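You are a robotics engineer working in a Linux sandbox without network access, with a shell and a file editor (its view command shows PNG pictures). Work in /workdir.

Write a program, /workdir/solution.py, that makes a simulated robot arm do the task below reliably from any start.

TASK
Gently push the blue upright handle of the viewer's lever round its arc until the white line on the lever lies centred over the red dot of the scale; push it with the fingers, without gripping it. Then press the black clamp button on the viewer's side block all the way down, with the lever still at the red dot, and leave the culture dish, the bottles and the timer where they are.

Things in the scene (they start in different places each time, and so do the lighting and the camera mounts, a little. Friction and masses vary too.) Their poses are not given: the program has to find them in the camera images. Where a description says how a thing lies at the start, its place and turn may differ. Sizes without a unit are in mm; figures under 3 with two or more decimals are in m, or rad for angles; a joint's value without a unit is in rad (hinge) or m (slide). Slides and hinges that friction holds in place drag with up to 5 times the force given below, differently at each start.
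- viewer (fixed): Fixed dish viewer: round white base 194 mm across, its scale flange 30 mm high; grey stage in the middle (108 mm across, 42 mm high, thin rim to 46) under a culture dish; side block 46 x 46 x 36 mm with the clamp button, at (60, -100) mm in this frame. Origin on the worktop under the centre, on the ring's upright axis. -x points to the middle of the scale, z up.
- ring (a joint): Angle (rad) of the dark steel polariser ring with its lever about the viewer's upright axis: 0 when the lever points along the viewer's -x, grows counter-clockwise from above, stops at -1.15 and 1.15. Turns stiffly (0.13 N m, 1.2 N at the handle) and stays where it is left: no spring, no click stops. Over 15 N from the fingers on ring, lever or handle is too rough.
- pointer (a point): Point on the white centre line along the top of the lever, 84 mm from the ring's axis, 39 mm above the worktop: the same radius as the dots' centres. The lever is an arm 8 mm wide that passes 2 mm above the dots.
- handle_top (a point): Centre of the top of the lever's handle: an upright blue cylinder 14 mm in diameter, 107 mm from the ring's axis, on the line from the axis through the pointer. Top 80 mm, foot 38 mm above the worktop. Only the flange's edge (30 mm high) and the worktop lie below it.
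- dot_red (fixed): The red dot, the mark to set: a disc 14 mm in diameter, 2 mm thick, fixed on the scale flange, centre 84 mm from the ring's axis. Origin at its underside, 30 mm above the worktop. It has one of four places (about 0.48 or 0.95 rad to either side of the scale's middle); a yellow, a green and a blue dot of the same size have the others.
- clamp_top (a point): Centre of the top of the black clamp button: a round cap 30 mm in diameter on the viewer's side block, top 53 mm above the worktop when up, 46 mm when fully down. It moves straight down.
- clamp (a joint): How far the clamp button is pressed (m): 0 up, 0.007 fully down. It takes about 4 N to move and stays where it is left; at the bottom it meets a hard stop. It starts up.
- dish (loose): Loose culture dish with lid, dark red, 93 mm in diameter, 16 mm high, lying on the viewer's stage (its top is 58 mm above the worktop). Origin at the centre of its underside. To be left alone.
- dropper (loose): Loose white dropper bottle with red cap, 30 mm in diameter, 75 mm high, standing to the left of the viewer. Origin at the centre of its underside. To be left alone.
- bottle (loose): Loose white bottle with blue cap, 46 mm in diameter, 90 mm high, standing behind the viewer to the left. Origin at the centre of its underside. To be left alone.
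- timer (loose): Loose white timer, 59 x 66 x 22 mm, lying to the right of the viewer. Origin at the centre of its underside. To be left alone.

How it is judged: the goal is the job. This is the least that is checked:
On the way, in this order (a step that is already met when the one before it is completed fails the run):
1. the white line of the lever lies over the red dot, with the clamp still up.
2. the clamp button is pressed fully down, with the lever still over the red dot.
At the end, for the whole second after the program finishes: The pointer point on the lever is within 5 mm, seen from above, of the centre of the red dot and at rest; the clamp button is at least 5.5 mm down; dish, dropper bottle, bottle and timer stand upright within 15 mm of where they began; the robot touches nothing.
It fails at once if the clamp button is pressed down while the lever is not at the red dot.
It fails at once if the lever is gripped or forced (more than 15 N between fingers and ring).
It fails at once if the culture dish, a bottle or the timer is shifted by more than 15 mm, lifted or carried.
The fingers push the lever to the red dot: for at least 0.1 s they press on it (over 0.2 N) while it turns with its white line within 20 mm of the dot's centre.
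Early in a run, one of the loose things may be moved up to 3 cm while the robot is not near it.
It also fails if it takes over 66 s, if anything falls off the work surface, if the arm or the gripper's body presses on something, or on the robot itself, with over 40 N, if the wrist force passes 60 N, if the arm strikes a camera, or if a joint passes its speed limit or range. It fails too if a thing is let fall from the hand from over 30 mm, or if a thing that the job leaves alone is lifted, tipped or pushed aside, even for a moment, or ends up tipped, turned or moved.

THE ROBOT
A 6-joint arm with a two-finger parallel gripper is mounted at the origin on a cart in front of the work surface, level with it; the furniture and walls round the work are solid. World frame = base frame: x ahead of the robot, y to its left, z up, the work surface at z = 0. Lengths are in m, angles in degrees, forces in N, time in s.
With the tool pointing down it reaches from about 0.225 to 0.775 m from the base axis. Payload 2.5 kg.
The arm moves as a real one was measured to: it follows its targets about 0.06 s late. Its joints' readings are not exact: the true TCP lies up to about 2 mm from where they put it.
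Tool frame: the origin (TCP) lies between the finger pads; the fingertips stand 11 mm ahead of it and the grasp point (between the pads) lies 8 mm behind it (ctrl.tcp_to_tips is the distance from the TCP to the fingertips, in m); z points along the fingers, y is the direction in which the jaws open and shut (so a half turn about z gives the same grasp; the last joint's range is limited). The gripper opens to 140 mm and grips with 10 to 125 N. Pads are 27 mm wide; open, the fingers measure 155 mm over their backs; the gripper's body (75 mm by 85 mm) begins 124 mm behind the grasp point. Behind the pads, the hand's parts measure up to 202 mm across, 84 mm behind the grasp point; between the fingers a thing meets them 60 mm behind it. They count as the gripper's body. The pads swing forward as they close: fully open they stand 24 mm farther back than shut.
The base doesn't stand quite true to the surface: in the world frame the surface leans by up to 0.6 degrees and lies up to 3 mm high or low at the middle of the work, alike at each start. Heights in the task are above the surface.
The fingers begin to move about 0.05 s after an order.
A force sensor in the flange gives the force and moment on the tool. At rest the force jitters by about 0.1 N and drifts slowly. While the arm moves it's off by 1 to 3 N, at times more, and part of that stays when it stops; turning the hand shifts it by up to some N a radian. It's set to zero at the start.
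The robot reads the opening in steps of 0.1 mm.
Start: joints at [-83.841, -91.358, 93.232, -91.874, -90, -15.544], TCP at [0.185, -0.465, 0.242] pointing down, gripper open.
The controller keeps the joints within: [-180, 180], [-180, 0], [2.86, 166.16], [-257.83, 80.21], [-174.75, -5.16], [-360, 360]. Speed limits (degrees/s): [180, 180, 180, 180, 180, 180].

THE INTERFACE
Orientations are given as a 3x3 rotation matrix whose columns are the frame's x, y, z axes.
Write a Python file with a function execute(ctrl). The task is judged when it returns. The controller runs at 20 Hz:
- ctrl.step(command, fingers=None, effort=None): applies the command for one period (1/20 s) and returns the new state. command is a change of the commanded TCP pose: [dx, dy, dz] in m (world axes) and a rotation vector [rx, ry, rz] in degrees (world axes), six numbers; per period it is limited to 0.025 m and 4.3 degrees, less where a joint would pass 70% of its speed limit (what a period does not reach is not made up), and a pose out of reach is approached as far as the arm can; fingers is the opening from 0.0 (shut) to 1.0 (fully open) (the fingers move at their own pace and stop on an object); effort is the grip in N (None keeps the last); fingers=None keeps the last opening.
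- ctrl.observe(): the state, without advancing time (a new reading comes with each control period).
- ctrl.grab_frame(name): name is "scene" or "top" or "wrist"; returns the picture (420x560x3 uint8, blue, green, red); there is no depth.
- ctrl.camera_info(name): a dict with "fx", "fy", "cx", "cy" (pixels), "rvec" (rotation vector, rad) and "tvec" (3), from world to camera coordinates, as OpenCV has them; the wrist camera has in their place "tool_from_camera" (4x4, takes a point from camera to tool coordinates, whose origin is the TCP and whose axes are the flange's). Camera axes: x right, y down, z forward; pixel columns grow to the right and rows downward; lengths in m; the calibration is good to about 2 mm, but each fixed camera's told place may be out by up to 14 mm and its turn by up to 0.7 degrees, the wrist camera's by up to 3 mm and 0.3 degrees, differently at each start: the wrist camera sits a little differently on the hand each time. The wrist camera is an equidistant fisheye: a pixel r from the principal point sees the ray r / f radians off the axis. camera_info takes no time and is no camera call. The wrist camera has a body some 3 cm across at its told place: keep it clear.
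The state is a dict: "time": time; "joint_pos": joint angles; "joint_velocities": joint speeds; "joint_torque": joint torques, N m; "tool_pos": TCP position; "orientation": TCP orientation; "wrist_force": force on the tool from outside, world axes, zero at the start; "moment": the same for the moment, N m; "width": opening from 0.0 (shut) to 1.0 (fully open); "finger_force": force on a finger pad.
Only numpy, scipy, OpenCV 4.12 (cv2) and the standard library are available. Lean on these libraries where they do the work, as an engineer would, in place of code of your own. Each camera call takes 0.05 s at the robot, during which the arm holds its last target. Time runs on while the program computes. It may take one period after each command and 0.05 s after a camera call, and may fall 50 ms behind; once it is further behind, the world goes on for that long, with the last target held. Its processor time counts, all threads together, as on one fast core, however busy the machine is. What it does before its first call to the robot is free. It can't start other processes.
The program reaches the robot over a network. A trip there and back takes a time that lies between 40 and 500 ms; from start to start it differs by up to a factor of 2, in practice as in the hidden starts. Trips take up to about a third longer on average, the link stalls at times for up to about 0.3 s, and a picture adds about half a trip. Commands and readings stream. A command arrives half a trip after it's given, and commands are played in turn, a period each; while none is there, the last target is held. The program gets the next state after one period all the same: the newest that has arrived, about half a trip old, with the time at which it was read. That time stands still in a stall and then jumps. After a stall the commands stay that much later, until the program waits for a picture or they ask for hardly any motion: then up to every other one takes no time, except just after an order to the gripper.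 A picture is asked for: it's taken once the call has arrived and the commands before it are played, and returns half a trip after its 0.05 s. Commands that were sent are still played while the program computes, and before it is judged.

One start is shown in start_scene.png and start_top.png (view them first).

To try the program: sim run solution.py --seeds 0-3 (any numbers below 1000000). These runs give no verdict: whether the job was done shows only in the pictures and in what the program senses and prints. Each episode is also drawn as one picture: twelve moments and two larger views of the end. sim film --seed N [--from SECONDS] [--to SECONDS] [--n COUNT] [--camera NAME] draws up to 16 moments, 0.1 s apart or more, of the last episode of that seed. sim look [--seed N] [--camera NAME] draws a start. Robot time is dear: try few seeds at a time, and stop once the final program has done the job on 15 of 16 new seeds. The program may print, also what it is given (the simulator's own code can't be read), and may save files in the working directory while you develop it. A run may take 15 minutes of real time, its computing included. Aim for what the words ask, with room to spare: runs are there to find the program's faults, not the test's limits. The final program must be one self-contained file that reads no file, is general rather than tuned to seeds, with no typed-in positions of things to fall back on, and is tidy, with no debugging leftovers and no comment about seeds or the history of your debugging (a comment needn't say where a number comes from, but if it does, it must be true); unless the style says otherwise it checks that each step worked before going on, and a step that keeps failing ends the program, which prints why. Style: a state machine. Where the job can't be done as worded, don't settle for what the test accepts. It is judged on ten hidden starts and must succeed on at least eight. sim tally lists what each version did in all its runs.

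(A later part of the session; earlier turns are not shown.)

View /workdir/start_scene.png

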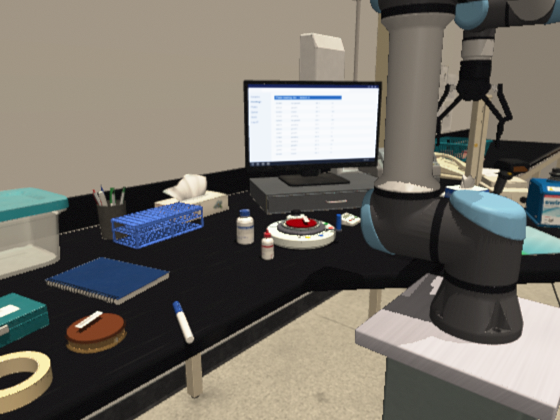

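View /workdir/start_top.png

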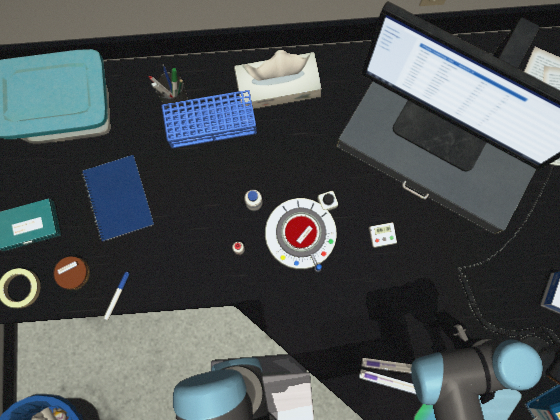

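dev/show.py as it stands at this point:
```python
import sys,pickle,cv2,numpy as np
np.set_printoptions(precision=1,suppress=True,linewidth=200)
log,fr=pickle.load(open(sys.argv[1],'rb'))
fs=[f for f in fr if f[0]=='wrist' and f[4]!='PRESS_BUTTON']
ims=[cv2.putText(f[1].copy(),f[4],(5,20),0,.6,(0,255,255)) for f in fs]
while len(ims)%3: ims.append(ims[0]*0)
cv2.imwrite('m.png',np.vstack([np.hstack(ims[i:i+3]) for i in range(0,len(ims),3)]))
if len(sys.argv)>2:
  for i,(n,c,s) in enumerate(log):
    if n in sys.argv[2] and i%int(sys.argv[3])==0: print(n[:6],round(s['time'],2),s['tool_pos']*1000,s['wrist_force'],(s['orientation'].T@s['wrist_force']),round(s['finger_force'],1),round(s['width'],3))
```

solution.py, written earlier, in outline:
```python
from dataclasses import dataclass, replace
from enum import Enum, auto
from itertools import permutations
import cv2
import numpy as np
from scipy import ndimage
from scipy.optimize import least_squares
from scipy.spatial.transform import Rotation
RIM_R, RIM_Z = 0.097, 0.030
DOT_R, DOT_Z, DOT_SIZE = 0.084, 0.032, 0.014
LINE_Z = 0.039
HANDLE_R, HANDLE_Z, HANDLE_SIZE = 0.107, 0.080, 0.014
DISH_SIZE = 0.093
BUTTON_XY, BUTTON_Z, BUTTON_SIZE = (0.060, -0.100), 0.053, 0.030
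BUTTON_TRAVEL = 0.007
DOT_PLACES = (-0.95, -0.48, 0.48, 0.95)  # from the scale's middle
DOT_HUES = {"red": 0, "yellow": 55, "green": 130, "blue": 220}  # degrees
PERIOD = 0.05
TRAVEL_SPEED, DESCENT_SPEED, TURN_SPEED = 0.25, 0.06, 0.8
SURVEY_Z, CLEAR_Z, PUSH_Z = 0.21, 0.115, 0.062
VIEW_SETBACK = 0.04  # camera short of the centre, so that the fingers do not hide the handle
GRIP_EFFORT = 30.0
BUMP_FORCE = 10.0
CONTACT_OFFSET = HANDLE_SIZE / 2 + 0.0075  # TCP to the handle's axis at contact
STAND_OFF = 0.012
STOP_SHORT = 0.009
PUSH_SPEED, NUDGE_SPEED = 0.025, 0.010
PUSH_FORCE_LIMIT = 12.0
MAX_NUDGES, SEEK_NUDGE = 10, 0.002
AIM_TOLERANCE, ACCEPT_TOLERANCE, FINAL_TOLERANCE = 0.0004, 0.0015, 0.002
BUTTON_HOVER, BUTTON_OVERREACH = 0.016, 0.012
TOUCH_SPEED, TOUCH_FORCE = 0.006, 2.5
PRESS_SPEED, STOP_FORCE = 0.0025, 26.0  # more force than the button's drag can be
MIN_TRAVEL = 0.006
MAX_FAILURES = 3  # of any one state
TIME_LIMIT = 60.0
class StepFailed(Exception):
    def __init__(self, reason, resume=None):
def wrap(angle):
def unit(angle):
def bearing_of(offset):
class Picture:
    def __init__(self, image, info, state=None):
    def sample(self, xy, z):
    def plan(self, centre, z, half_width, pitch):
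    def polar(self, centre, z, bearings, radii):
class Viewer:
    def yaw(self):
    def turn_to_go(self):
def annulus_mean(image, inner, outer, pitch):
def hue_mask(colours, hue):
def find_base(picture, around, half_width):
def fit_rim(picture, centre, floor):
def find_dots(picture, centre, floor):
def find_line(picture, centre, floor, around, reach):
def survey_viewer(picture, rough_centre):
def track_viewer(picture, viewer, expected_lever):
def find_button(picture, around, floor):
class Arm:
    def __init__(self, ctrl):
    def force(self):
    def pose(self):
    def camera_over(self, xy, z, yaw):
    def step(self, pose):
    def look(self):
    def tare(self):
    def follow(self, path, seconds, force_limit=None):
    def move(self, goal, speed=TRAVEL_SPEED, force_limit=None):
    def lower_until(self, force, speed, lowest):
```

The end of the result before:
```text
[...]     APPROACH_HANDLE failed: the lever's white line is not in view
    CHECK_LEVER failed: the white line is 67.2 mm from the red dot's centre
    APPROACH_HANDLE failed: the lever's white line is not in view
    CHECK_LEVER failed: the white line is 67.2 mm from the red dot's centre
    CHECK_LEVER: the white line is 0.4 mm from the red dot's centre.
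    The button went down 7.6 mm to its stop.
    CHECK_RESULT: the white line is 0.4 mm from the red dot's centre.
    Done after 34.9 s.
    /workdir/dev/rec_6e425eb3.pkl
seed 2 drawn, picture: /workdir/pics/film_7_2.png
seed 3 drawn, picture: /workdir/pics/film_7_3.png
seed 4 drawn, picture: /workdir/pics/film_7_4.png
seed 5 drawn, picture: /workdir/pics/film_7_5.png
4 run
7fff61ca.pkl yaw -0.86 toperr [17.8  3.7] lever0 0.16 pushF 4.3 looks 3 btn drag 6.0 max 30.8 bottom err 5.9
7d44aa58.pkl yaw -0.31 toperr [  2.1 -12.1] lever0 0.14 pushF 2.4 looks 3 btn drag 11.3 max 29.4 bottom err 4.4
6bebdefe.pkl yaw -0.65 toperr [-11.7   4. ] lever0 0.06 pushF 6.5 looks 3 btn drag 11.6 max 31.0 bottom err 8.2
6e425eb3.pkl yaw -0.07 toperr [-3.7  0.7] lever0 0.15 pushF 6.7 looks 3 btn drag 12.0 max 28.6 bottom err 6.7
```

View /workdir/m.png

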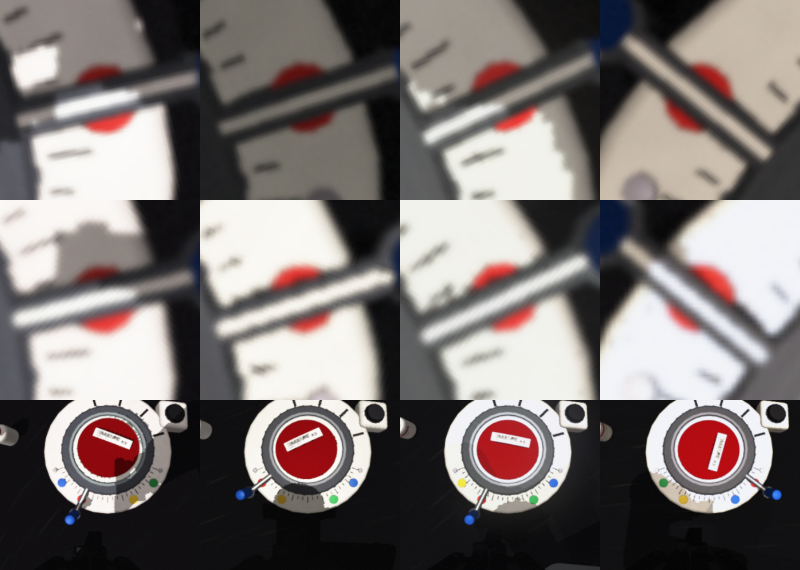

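```bash
cd /workdir; python3 dev/show.py dev/rec_6e425eb3.pkl; cat > dev/h.py <<'E'
import sys,pickle,glob;sys.path.insert(0,'/workdir')
from solution import *
np.set_printoptions(precision=2,suppress=True,linewidth=200)
for f in glob.glob('dev/rec_*.pkl'):
    log,fr=pickle.load(open(f,'rb'))
    P=lambda f:Picture(f[1],f[3],f[2]); c=find_base(Picture(fr[0][1],fr[0][3]),np.array([.55,-.05]),.5)
    sv=P(fr[1]);v=survey_viewer(sv,find_base(sv,c,.18));print(f)
    for x in fr[1:]:
        if x[4] not in('SURVEY','CHECK_LEVER','APPROACH_HANDLE'):continue
        p=P(x);cc,r=fit_rim(p,v.centre,0.0025)
        col,xy=p.plan(cc,.0025+DOT_Z,RIM_R,.0005);pts=[]
        for n,h in DOT_HUES.items():
            m=hue_mask(col,h)&(np.linalg.norm(xy-cc-.084*unit(v.dots[n]),axis=2)<.01);pts.append(xy[m].mean(0))
        print(' ',x[4],'rim %.2f'%(r*1e3),np.linalg.norm(np.array(pts)-cc,axis=1)*1e3,cc*1e3)
E
python3 dev/h.py
```

View /workdir/m.png

```text
dev/rec_7d44aa58.pkl
  SURVEY rim 96.03 [83.97 84.   83.86 83.75] [611.5  -90.93]
  APPROACH_HANDLE rim 95.82 [84.11 83.97 83.77 83.81] [611.74 -91.  ]
  APPROACH_HANDLE rim 95.76 [84.09 83.99 83.75 83.67] [611.77 -90.92]
  CHECK_LEVER rim 95.84 [83.9  83.87 83.84 83.94] [611.56 -90.96]
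dev/rec_6bebdefe.pkl
  SURVEY rim 94.97 [83.09 83.05 83.1  82.92] [546.65 -19.9 ]
  APPROACH_HANDLE rim 94.53 [82.95 82.96 82.87 82.78] [546.93 -20.3 ]
  APPROACH_HANDLE rim 94.40 [82.92 82.88 82.75 82.73] [546.9  -20.28]
  CHECK_LEVER rim 94.58 [83.02 82.96 83.04 82.99] [547.07 -19.94]
dev/rec_6e425eb3.pkl
  SURVEY rim 95.45 [83.24 83.9  83.56 83.29] [599.02 -40.62]
  APPROACH_HANDLE rim 95.06 [83.14 83.42 83.38 83.2 ] [599.15 -40.19]
  CHECK_LEVER rim 95.05 [83.13 83.36 83.42 83.13] [598.98 -40.26]
  APPROACH_HANDLE rim 95.07 [83.11 83.38 83.42 83.19] [599.15 -40.18]
  CHECK_LEVER rim 95.04 [83.06 83.36 83.4  83.16] [599.3  -39.21]
  APPROACH_HANDLE rim 95.06 [83.13 83.4  83.45 83.17] [599.17 -40.11]
  APPROACH_HANDLE rim 94.95 [83.12 83.38 83.4  83.14] [599.15 -40.11]
  CHECK_LEVER rim 95.02 [83.12 83.38 83.39 83.24] [599.23 -38.01]
dev/rec_7fff61ca.pkl
  SURVEY rim 95.53 [83.26 83.68 83.72 83.22] [ 499.91 -154.48]
  APPROACH_HANDLE rim 95.15 [83.22 83.38 83.37 83.4 ] [ 499.72 -153.89]
  APPROACH_HANDLE rim 95.05 [83.18 83.31 83.27 83.37] [ 499.77 -153.7 ]
  CHECK_LEVER rim 95.32 [83.46 83.2  83.45 83.29] [ 499.81 -152.91]
dev/rec_c55ad1e6.pkl
  SURVEY rim 95.63 [83.85 83.86 83.88 83.87] [589.46 -61.44]
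  APPROACH_HANDLE rim 95.33 [83.91 83.53 83.77 83.39] [588.95 -62.25]
  CHECK_LEVER rim 95.32 [83.83 83.46 83.67 83.5 ] [588.81 -61.99]
```

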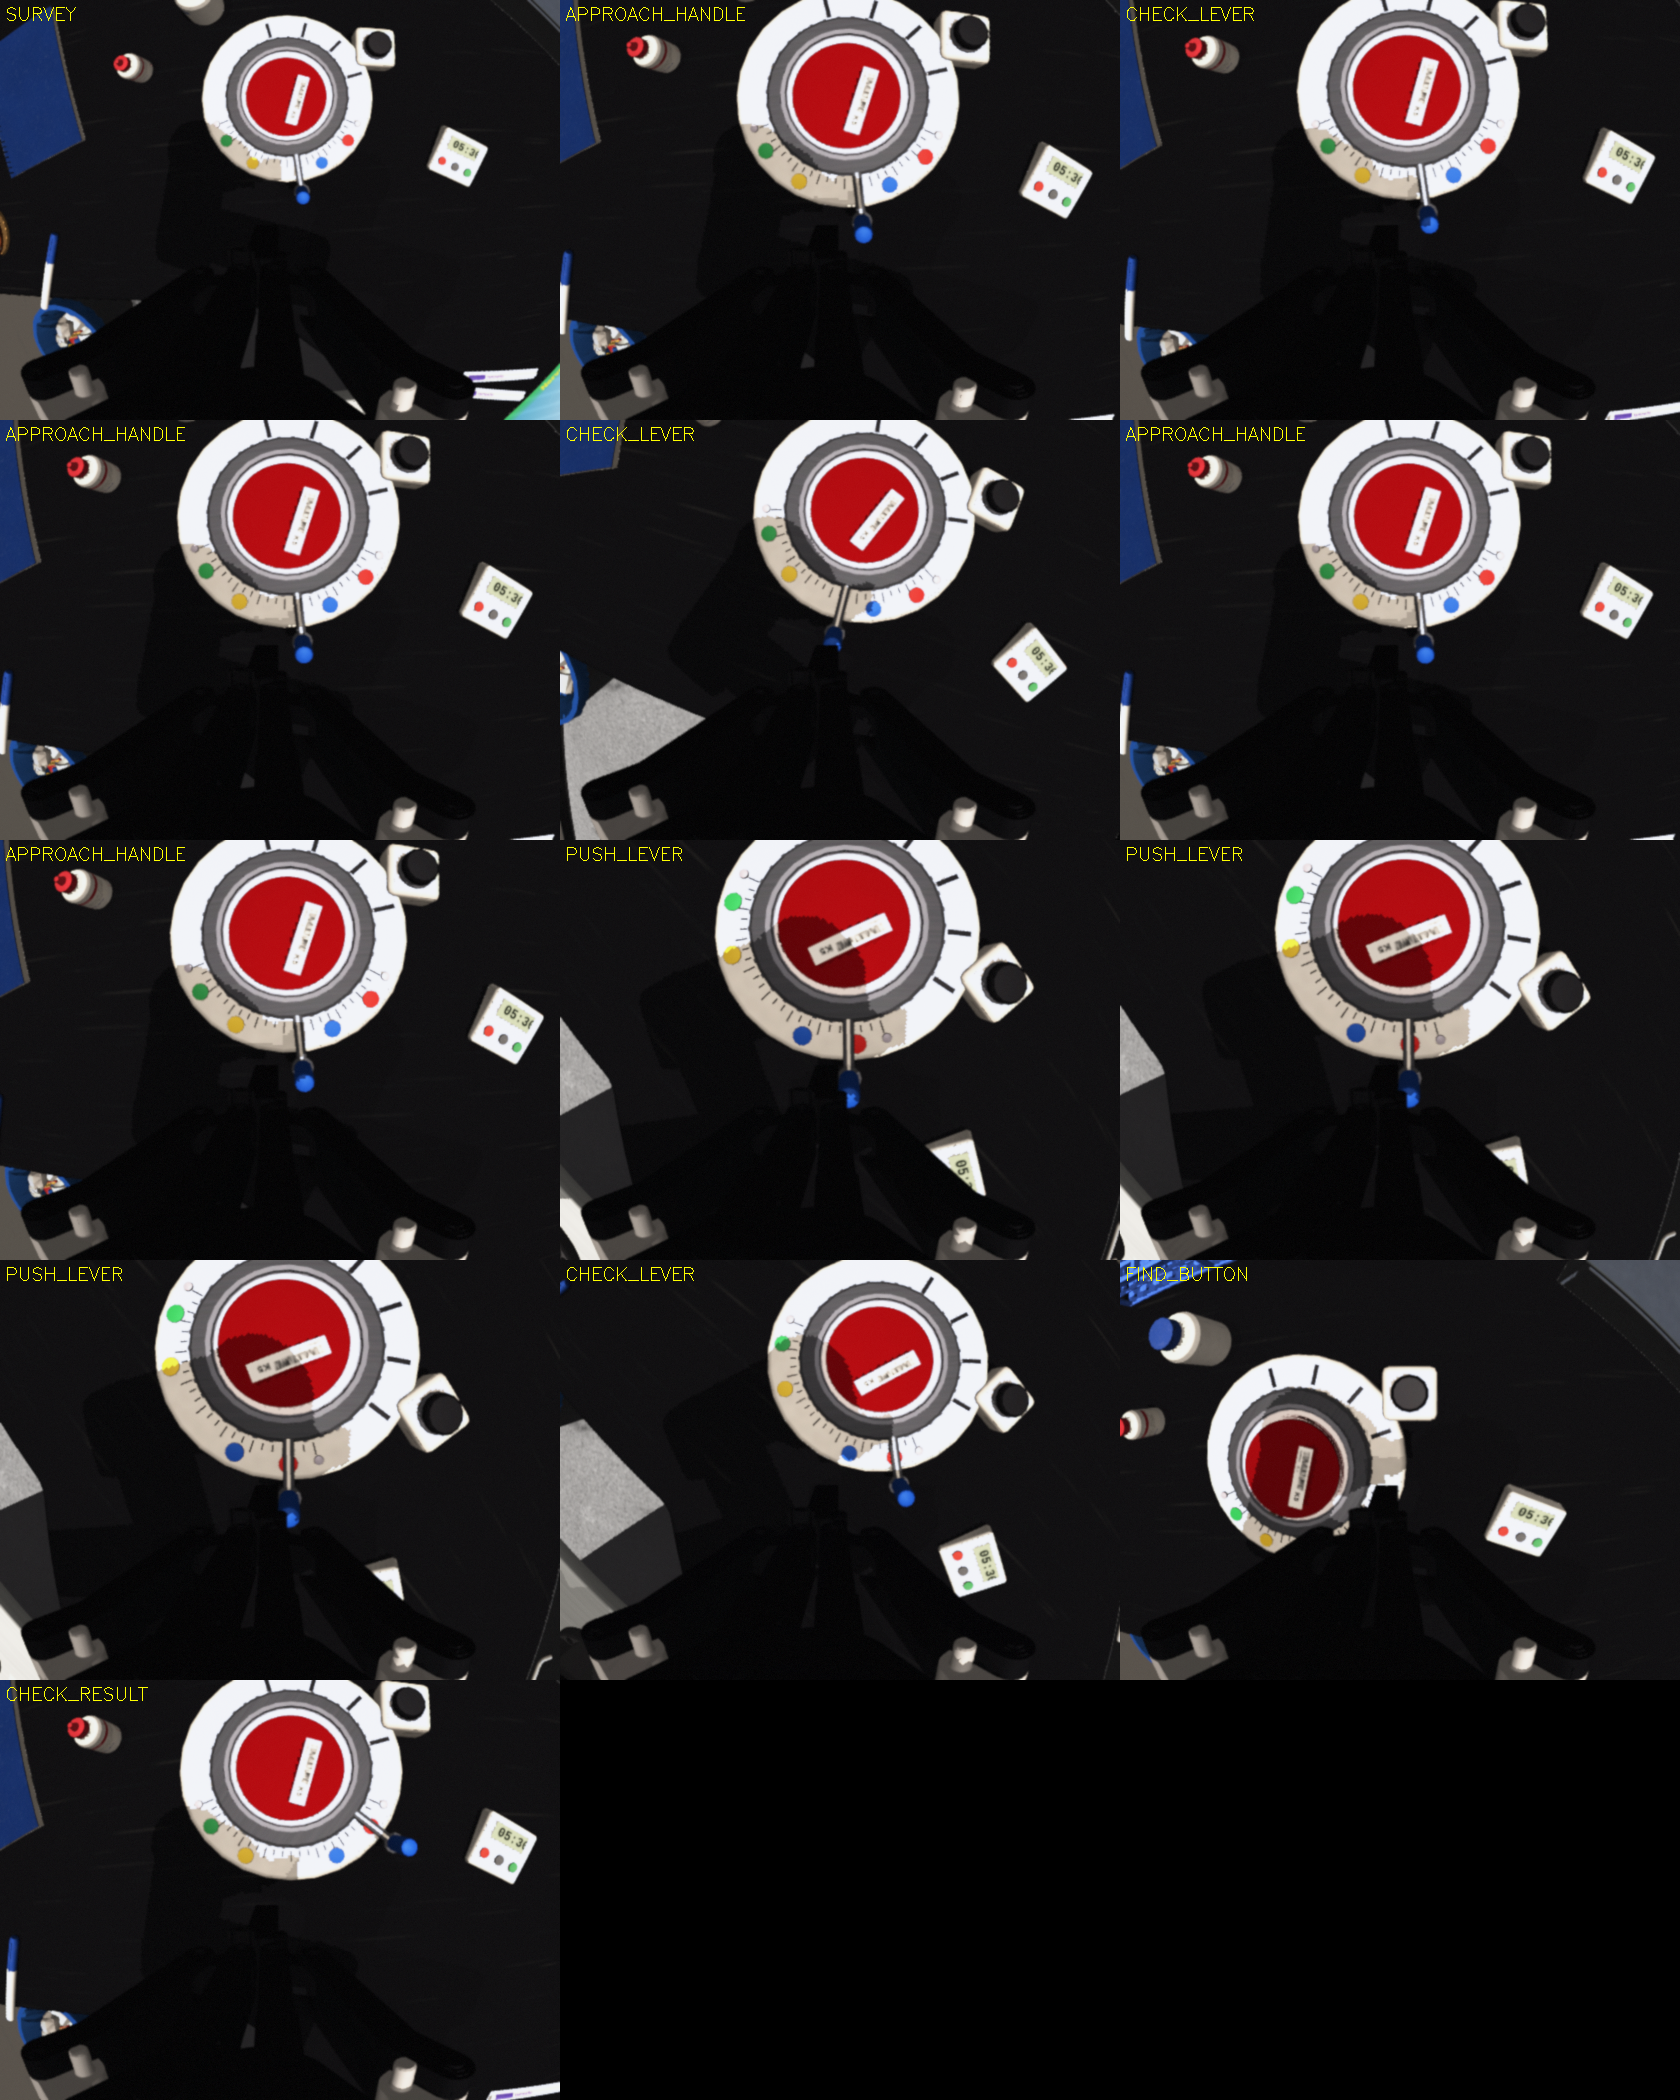

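```bash
cd /workdir; cat > dev/l.py <<'E'
import sys,pickle,glob;sys.path.insert(0,'/workdir')
from solution import *
np.set_printoptions(precision=2,suppress=True,linewidth=220)
for f in glob.glob('dev/rec_*.pkl'):
    log,fr=pickle.load(open(f,'rb'))
    P=lambda f:Picture(f[1],f[3],f[2]); c=find_base(Picture(fr[0][1],fr[0][3]),np.array([.55,-.05]),.5)
    sv=P(fr[1]);v=survey_viewer(sv,find_base(sv,c,.18));print(f)
    for x in fr[1:]:
        if 'BUTTON' in x[4]:continue
        p=P(x);cc,r=fit_rim(p,v.centre,v.floor)
        b=v.yaw+np.pi+np.arange(-1.57,1.57,.0001/DOT_R)
        w=p.polar(cc,v.floor+LINE_Z,b,DOT_R+np.linspace(-.008,.008,17)).min(2)
        pr=ndimage.gaussian_filter1d(np.log(w+10).mean(1),5);o=[]
        for side in(30,34):
          l,m,r=pr[:-2*side],pr[side:-side],pr[2*side:];ct=m-np.maximum(l,r);k=ct.argmax();c2=ct.copy();c2[max(0,k-30):k+30]=0;o+=[ct[k],c2.max()]
        print(' ',x[4][:6],np.array(o),np.exp(pr[k+side-60:k+side+61:10]).astype(int))
E
python3 dev/l.py
```

```text
dev/rec_7d44aa58.pkl
  SURVEY [0.38 0.18 0.31 0.24] [115 104  84  70  76  95 103  88  69  69  88 108 117]
  APPROA [0.63 0.04 0.56 0.07] [109  98  72  54  65  95 102  76  51  50  71  96 107]
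  APPROA [0.67 0.06 0.59 0.07] [108  97  71  53  65  97 104  74  49  49  71  98 108]
  PUSH_L [0.87 0.08 0.83 0.08] [ 35  35  37  42  49  75 106  99  63  45  55  85 110]
  PUSH_L [0.88 0.03 0.89 0.04] [ 68  50  45  45  54  84 108  91  56  43  48  63  89]
  PUSH_L [0.83 0.02 0.82 0.04] [ 94  66  51  47  59  92 108  82  50  42  42  47  63]
  CHECK_ [0.78 0.05 0.77 0.06] [209 157 120 110 146 215 237 189 119  86  83 103 148]
  CHECK_ [0.77 0.06 0.76 0.1 ] [210 159 122 111 146 215 238 190 120  87  82 102 148]
dev/rec_6bebdefe.pkl
  SURVEY [0.43 0.04 0.4  0.06] [230 201 162 144 169 213 219 178 130 120 155 207 237]
  APPROA [0.62 0.04 0.58 0.06] [228 193 143 123 162 221 222 161 107  99 136 195 231]
  APPROA [0.65 0.04 0.6  0.06] [233 199 145 120 156 221 226 162 106  94 124 185 228]
  PUSH_L [0.74 0.12 0.76 0.13] [ 78  79  81  85  99 142 179 154  96  69  79 116 145]
  PUSH_L [0.67 0.24 0.66 0.27] [137 105  89  84  99 142 164 129  83  66  69  89 121]
  PUSH_L [0.72 0.16 0.68 0.21] [191 135  98  85 106 158 173 127  78  62  63  73  92]
  CHECK_ [0.74 0.06 0.73 0.08] [190 143 118 112 143 207 233 188 120  92  93 117 166]
  CHECK_ [0.73 0.08 0.72 0.1 ] [199 151 120 113 143 206 232 187 121  92  91 111 155]
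dev/rec_6e425eb3.pkl
  SURVEY [0.36 0.05 0.34 0.05] [247 227 184 144 144 184 220 219 182 155 174 217 243]
  APPROA [0.28 0.05 0.17 0.05] [167 159 129  86  69  92 129 132 105  98 142 210 244]
  CHECK_ [0.58 0.03 0.53 0.04] [176 172 142 100 101 163 225 225 169 128 157 218 246]
  APPROA [0.24 0.04 0.15 0.05] [168 160 133  90  68  89 127 135 111 100 138 205 243]
  CHECK_ [0.69 0.09 0.55 0.09] [185 166 120  82  91 136 162 134  88  79 115 161 182]
  APPROA [0.36 0.04 0.28 0.05] [163 150 117  77  71 114 175 192 152 125 162 222 247]
  APPROA [0.6  0.04 0.44 0.05] [160 148 112  72  69 103 136 123  82  74 126 204 243]
  PUSH_L [0.83 0.05 0.77 0.06] [174 146  90  71 103 154 155 105  65  54  51  51  53]
  PUSH_L [0.94 0.06 0.92 0.06] [156 112  75  64  89 142 162 121  73  57  59  70  90]
  PUSH_L [1.   0.06 1.   0.05] [119  83  64  59  77 127 163 137  84  61  65  85 123]
  CHECK_ [0.67 0.03 0.66 0.05] [146 103  84  92 126 187 231 218 161 122 131 176 224]
  CHECK_ [0.67 0.05 0.65 0.06] [138  96  79  90 122 183 232 221 160 121 133 178 225]
dev/rec_7fff61ca.pkl
  SURVEY [0.36 0.07 0.34 0.07] [245 221 180 163 192 229 230 185 128 106 119 144 176]
  APPROA [0.52 0.11 0.47 0.12] [251 229 174 143 182 237 236 171 104  82  97 124 142]
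  APPROA [0.54 0.11 0.49 0.11] [251 226 167 141 187 242 234 161  97  79  98 126 142]
  PUSH_L [0.81 0.08 0.83 0.1 ] [ 97  99 102 107 130 195 239 210 127  77  76 106 139]
  PUSH_L [0.68 0.07 0.69 0.1 ] [145 120 107 106 128 178 208 183 114  71  65  84 120]
  PUSH_L [0.72 0.1  0.71 0.12] [193 143 118 112 140 205 228 174  97  67  61  67  92]
  CHECK_ [0.67 0.08 0.67 0.06] [183 140 117 113 138 195 219 178 106  71  65  76 105]
  CHECK_ [0.69 0.08 0.7  0.06] [180 138 116 112 136 195 224 185 111  72  67  78 107]
dev/rec_c55ad1e6.pkl
  SURVEY [0.37 0.02 0.34 0.03] [225 192 149 121 129 174 217 218 181 153 172 215 239]
  APPROA [0.69 0.03 0.62 0.06] [234 206 149 114 137 202 227 181 121 109 149 211 237]
  PUSH_L [0.87 0.03 0.85 0.05] [ 78  76  80  90 112 176 231 207 133  98 112 171 221]
  PUSH_L [0.89 0.03 0.91 0.06] [124  99  91  94 117 184 232 199 126  95  99 144 209]
  PUSH_L [0.82 0.03 0.8  0.05] [193 140 110 103 135 207 230 174 111  89  84 102 147]
  CHECK_ [0.74 0.03 0.73 0.05] [191 146 117 109 140 202 226 181 119  91  89 109 151]
  CHECK_ [0.73 0.03 0.72 0.05] [193 147 117 109 140 203 225 179 117  92  91 112 157]
```

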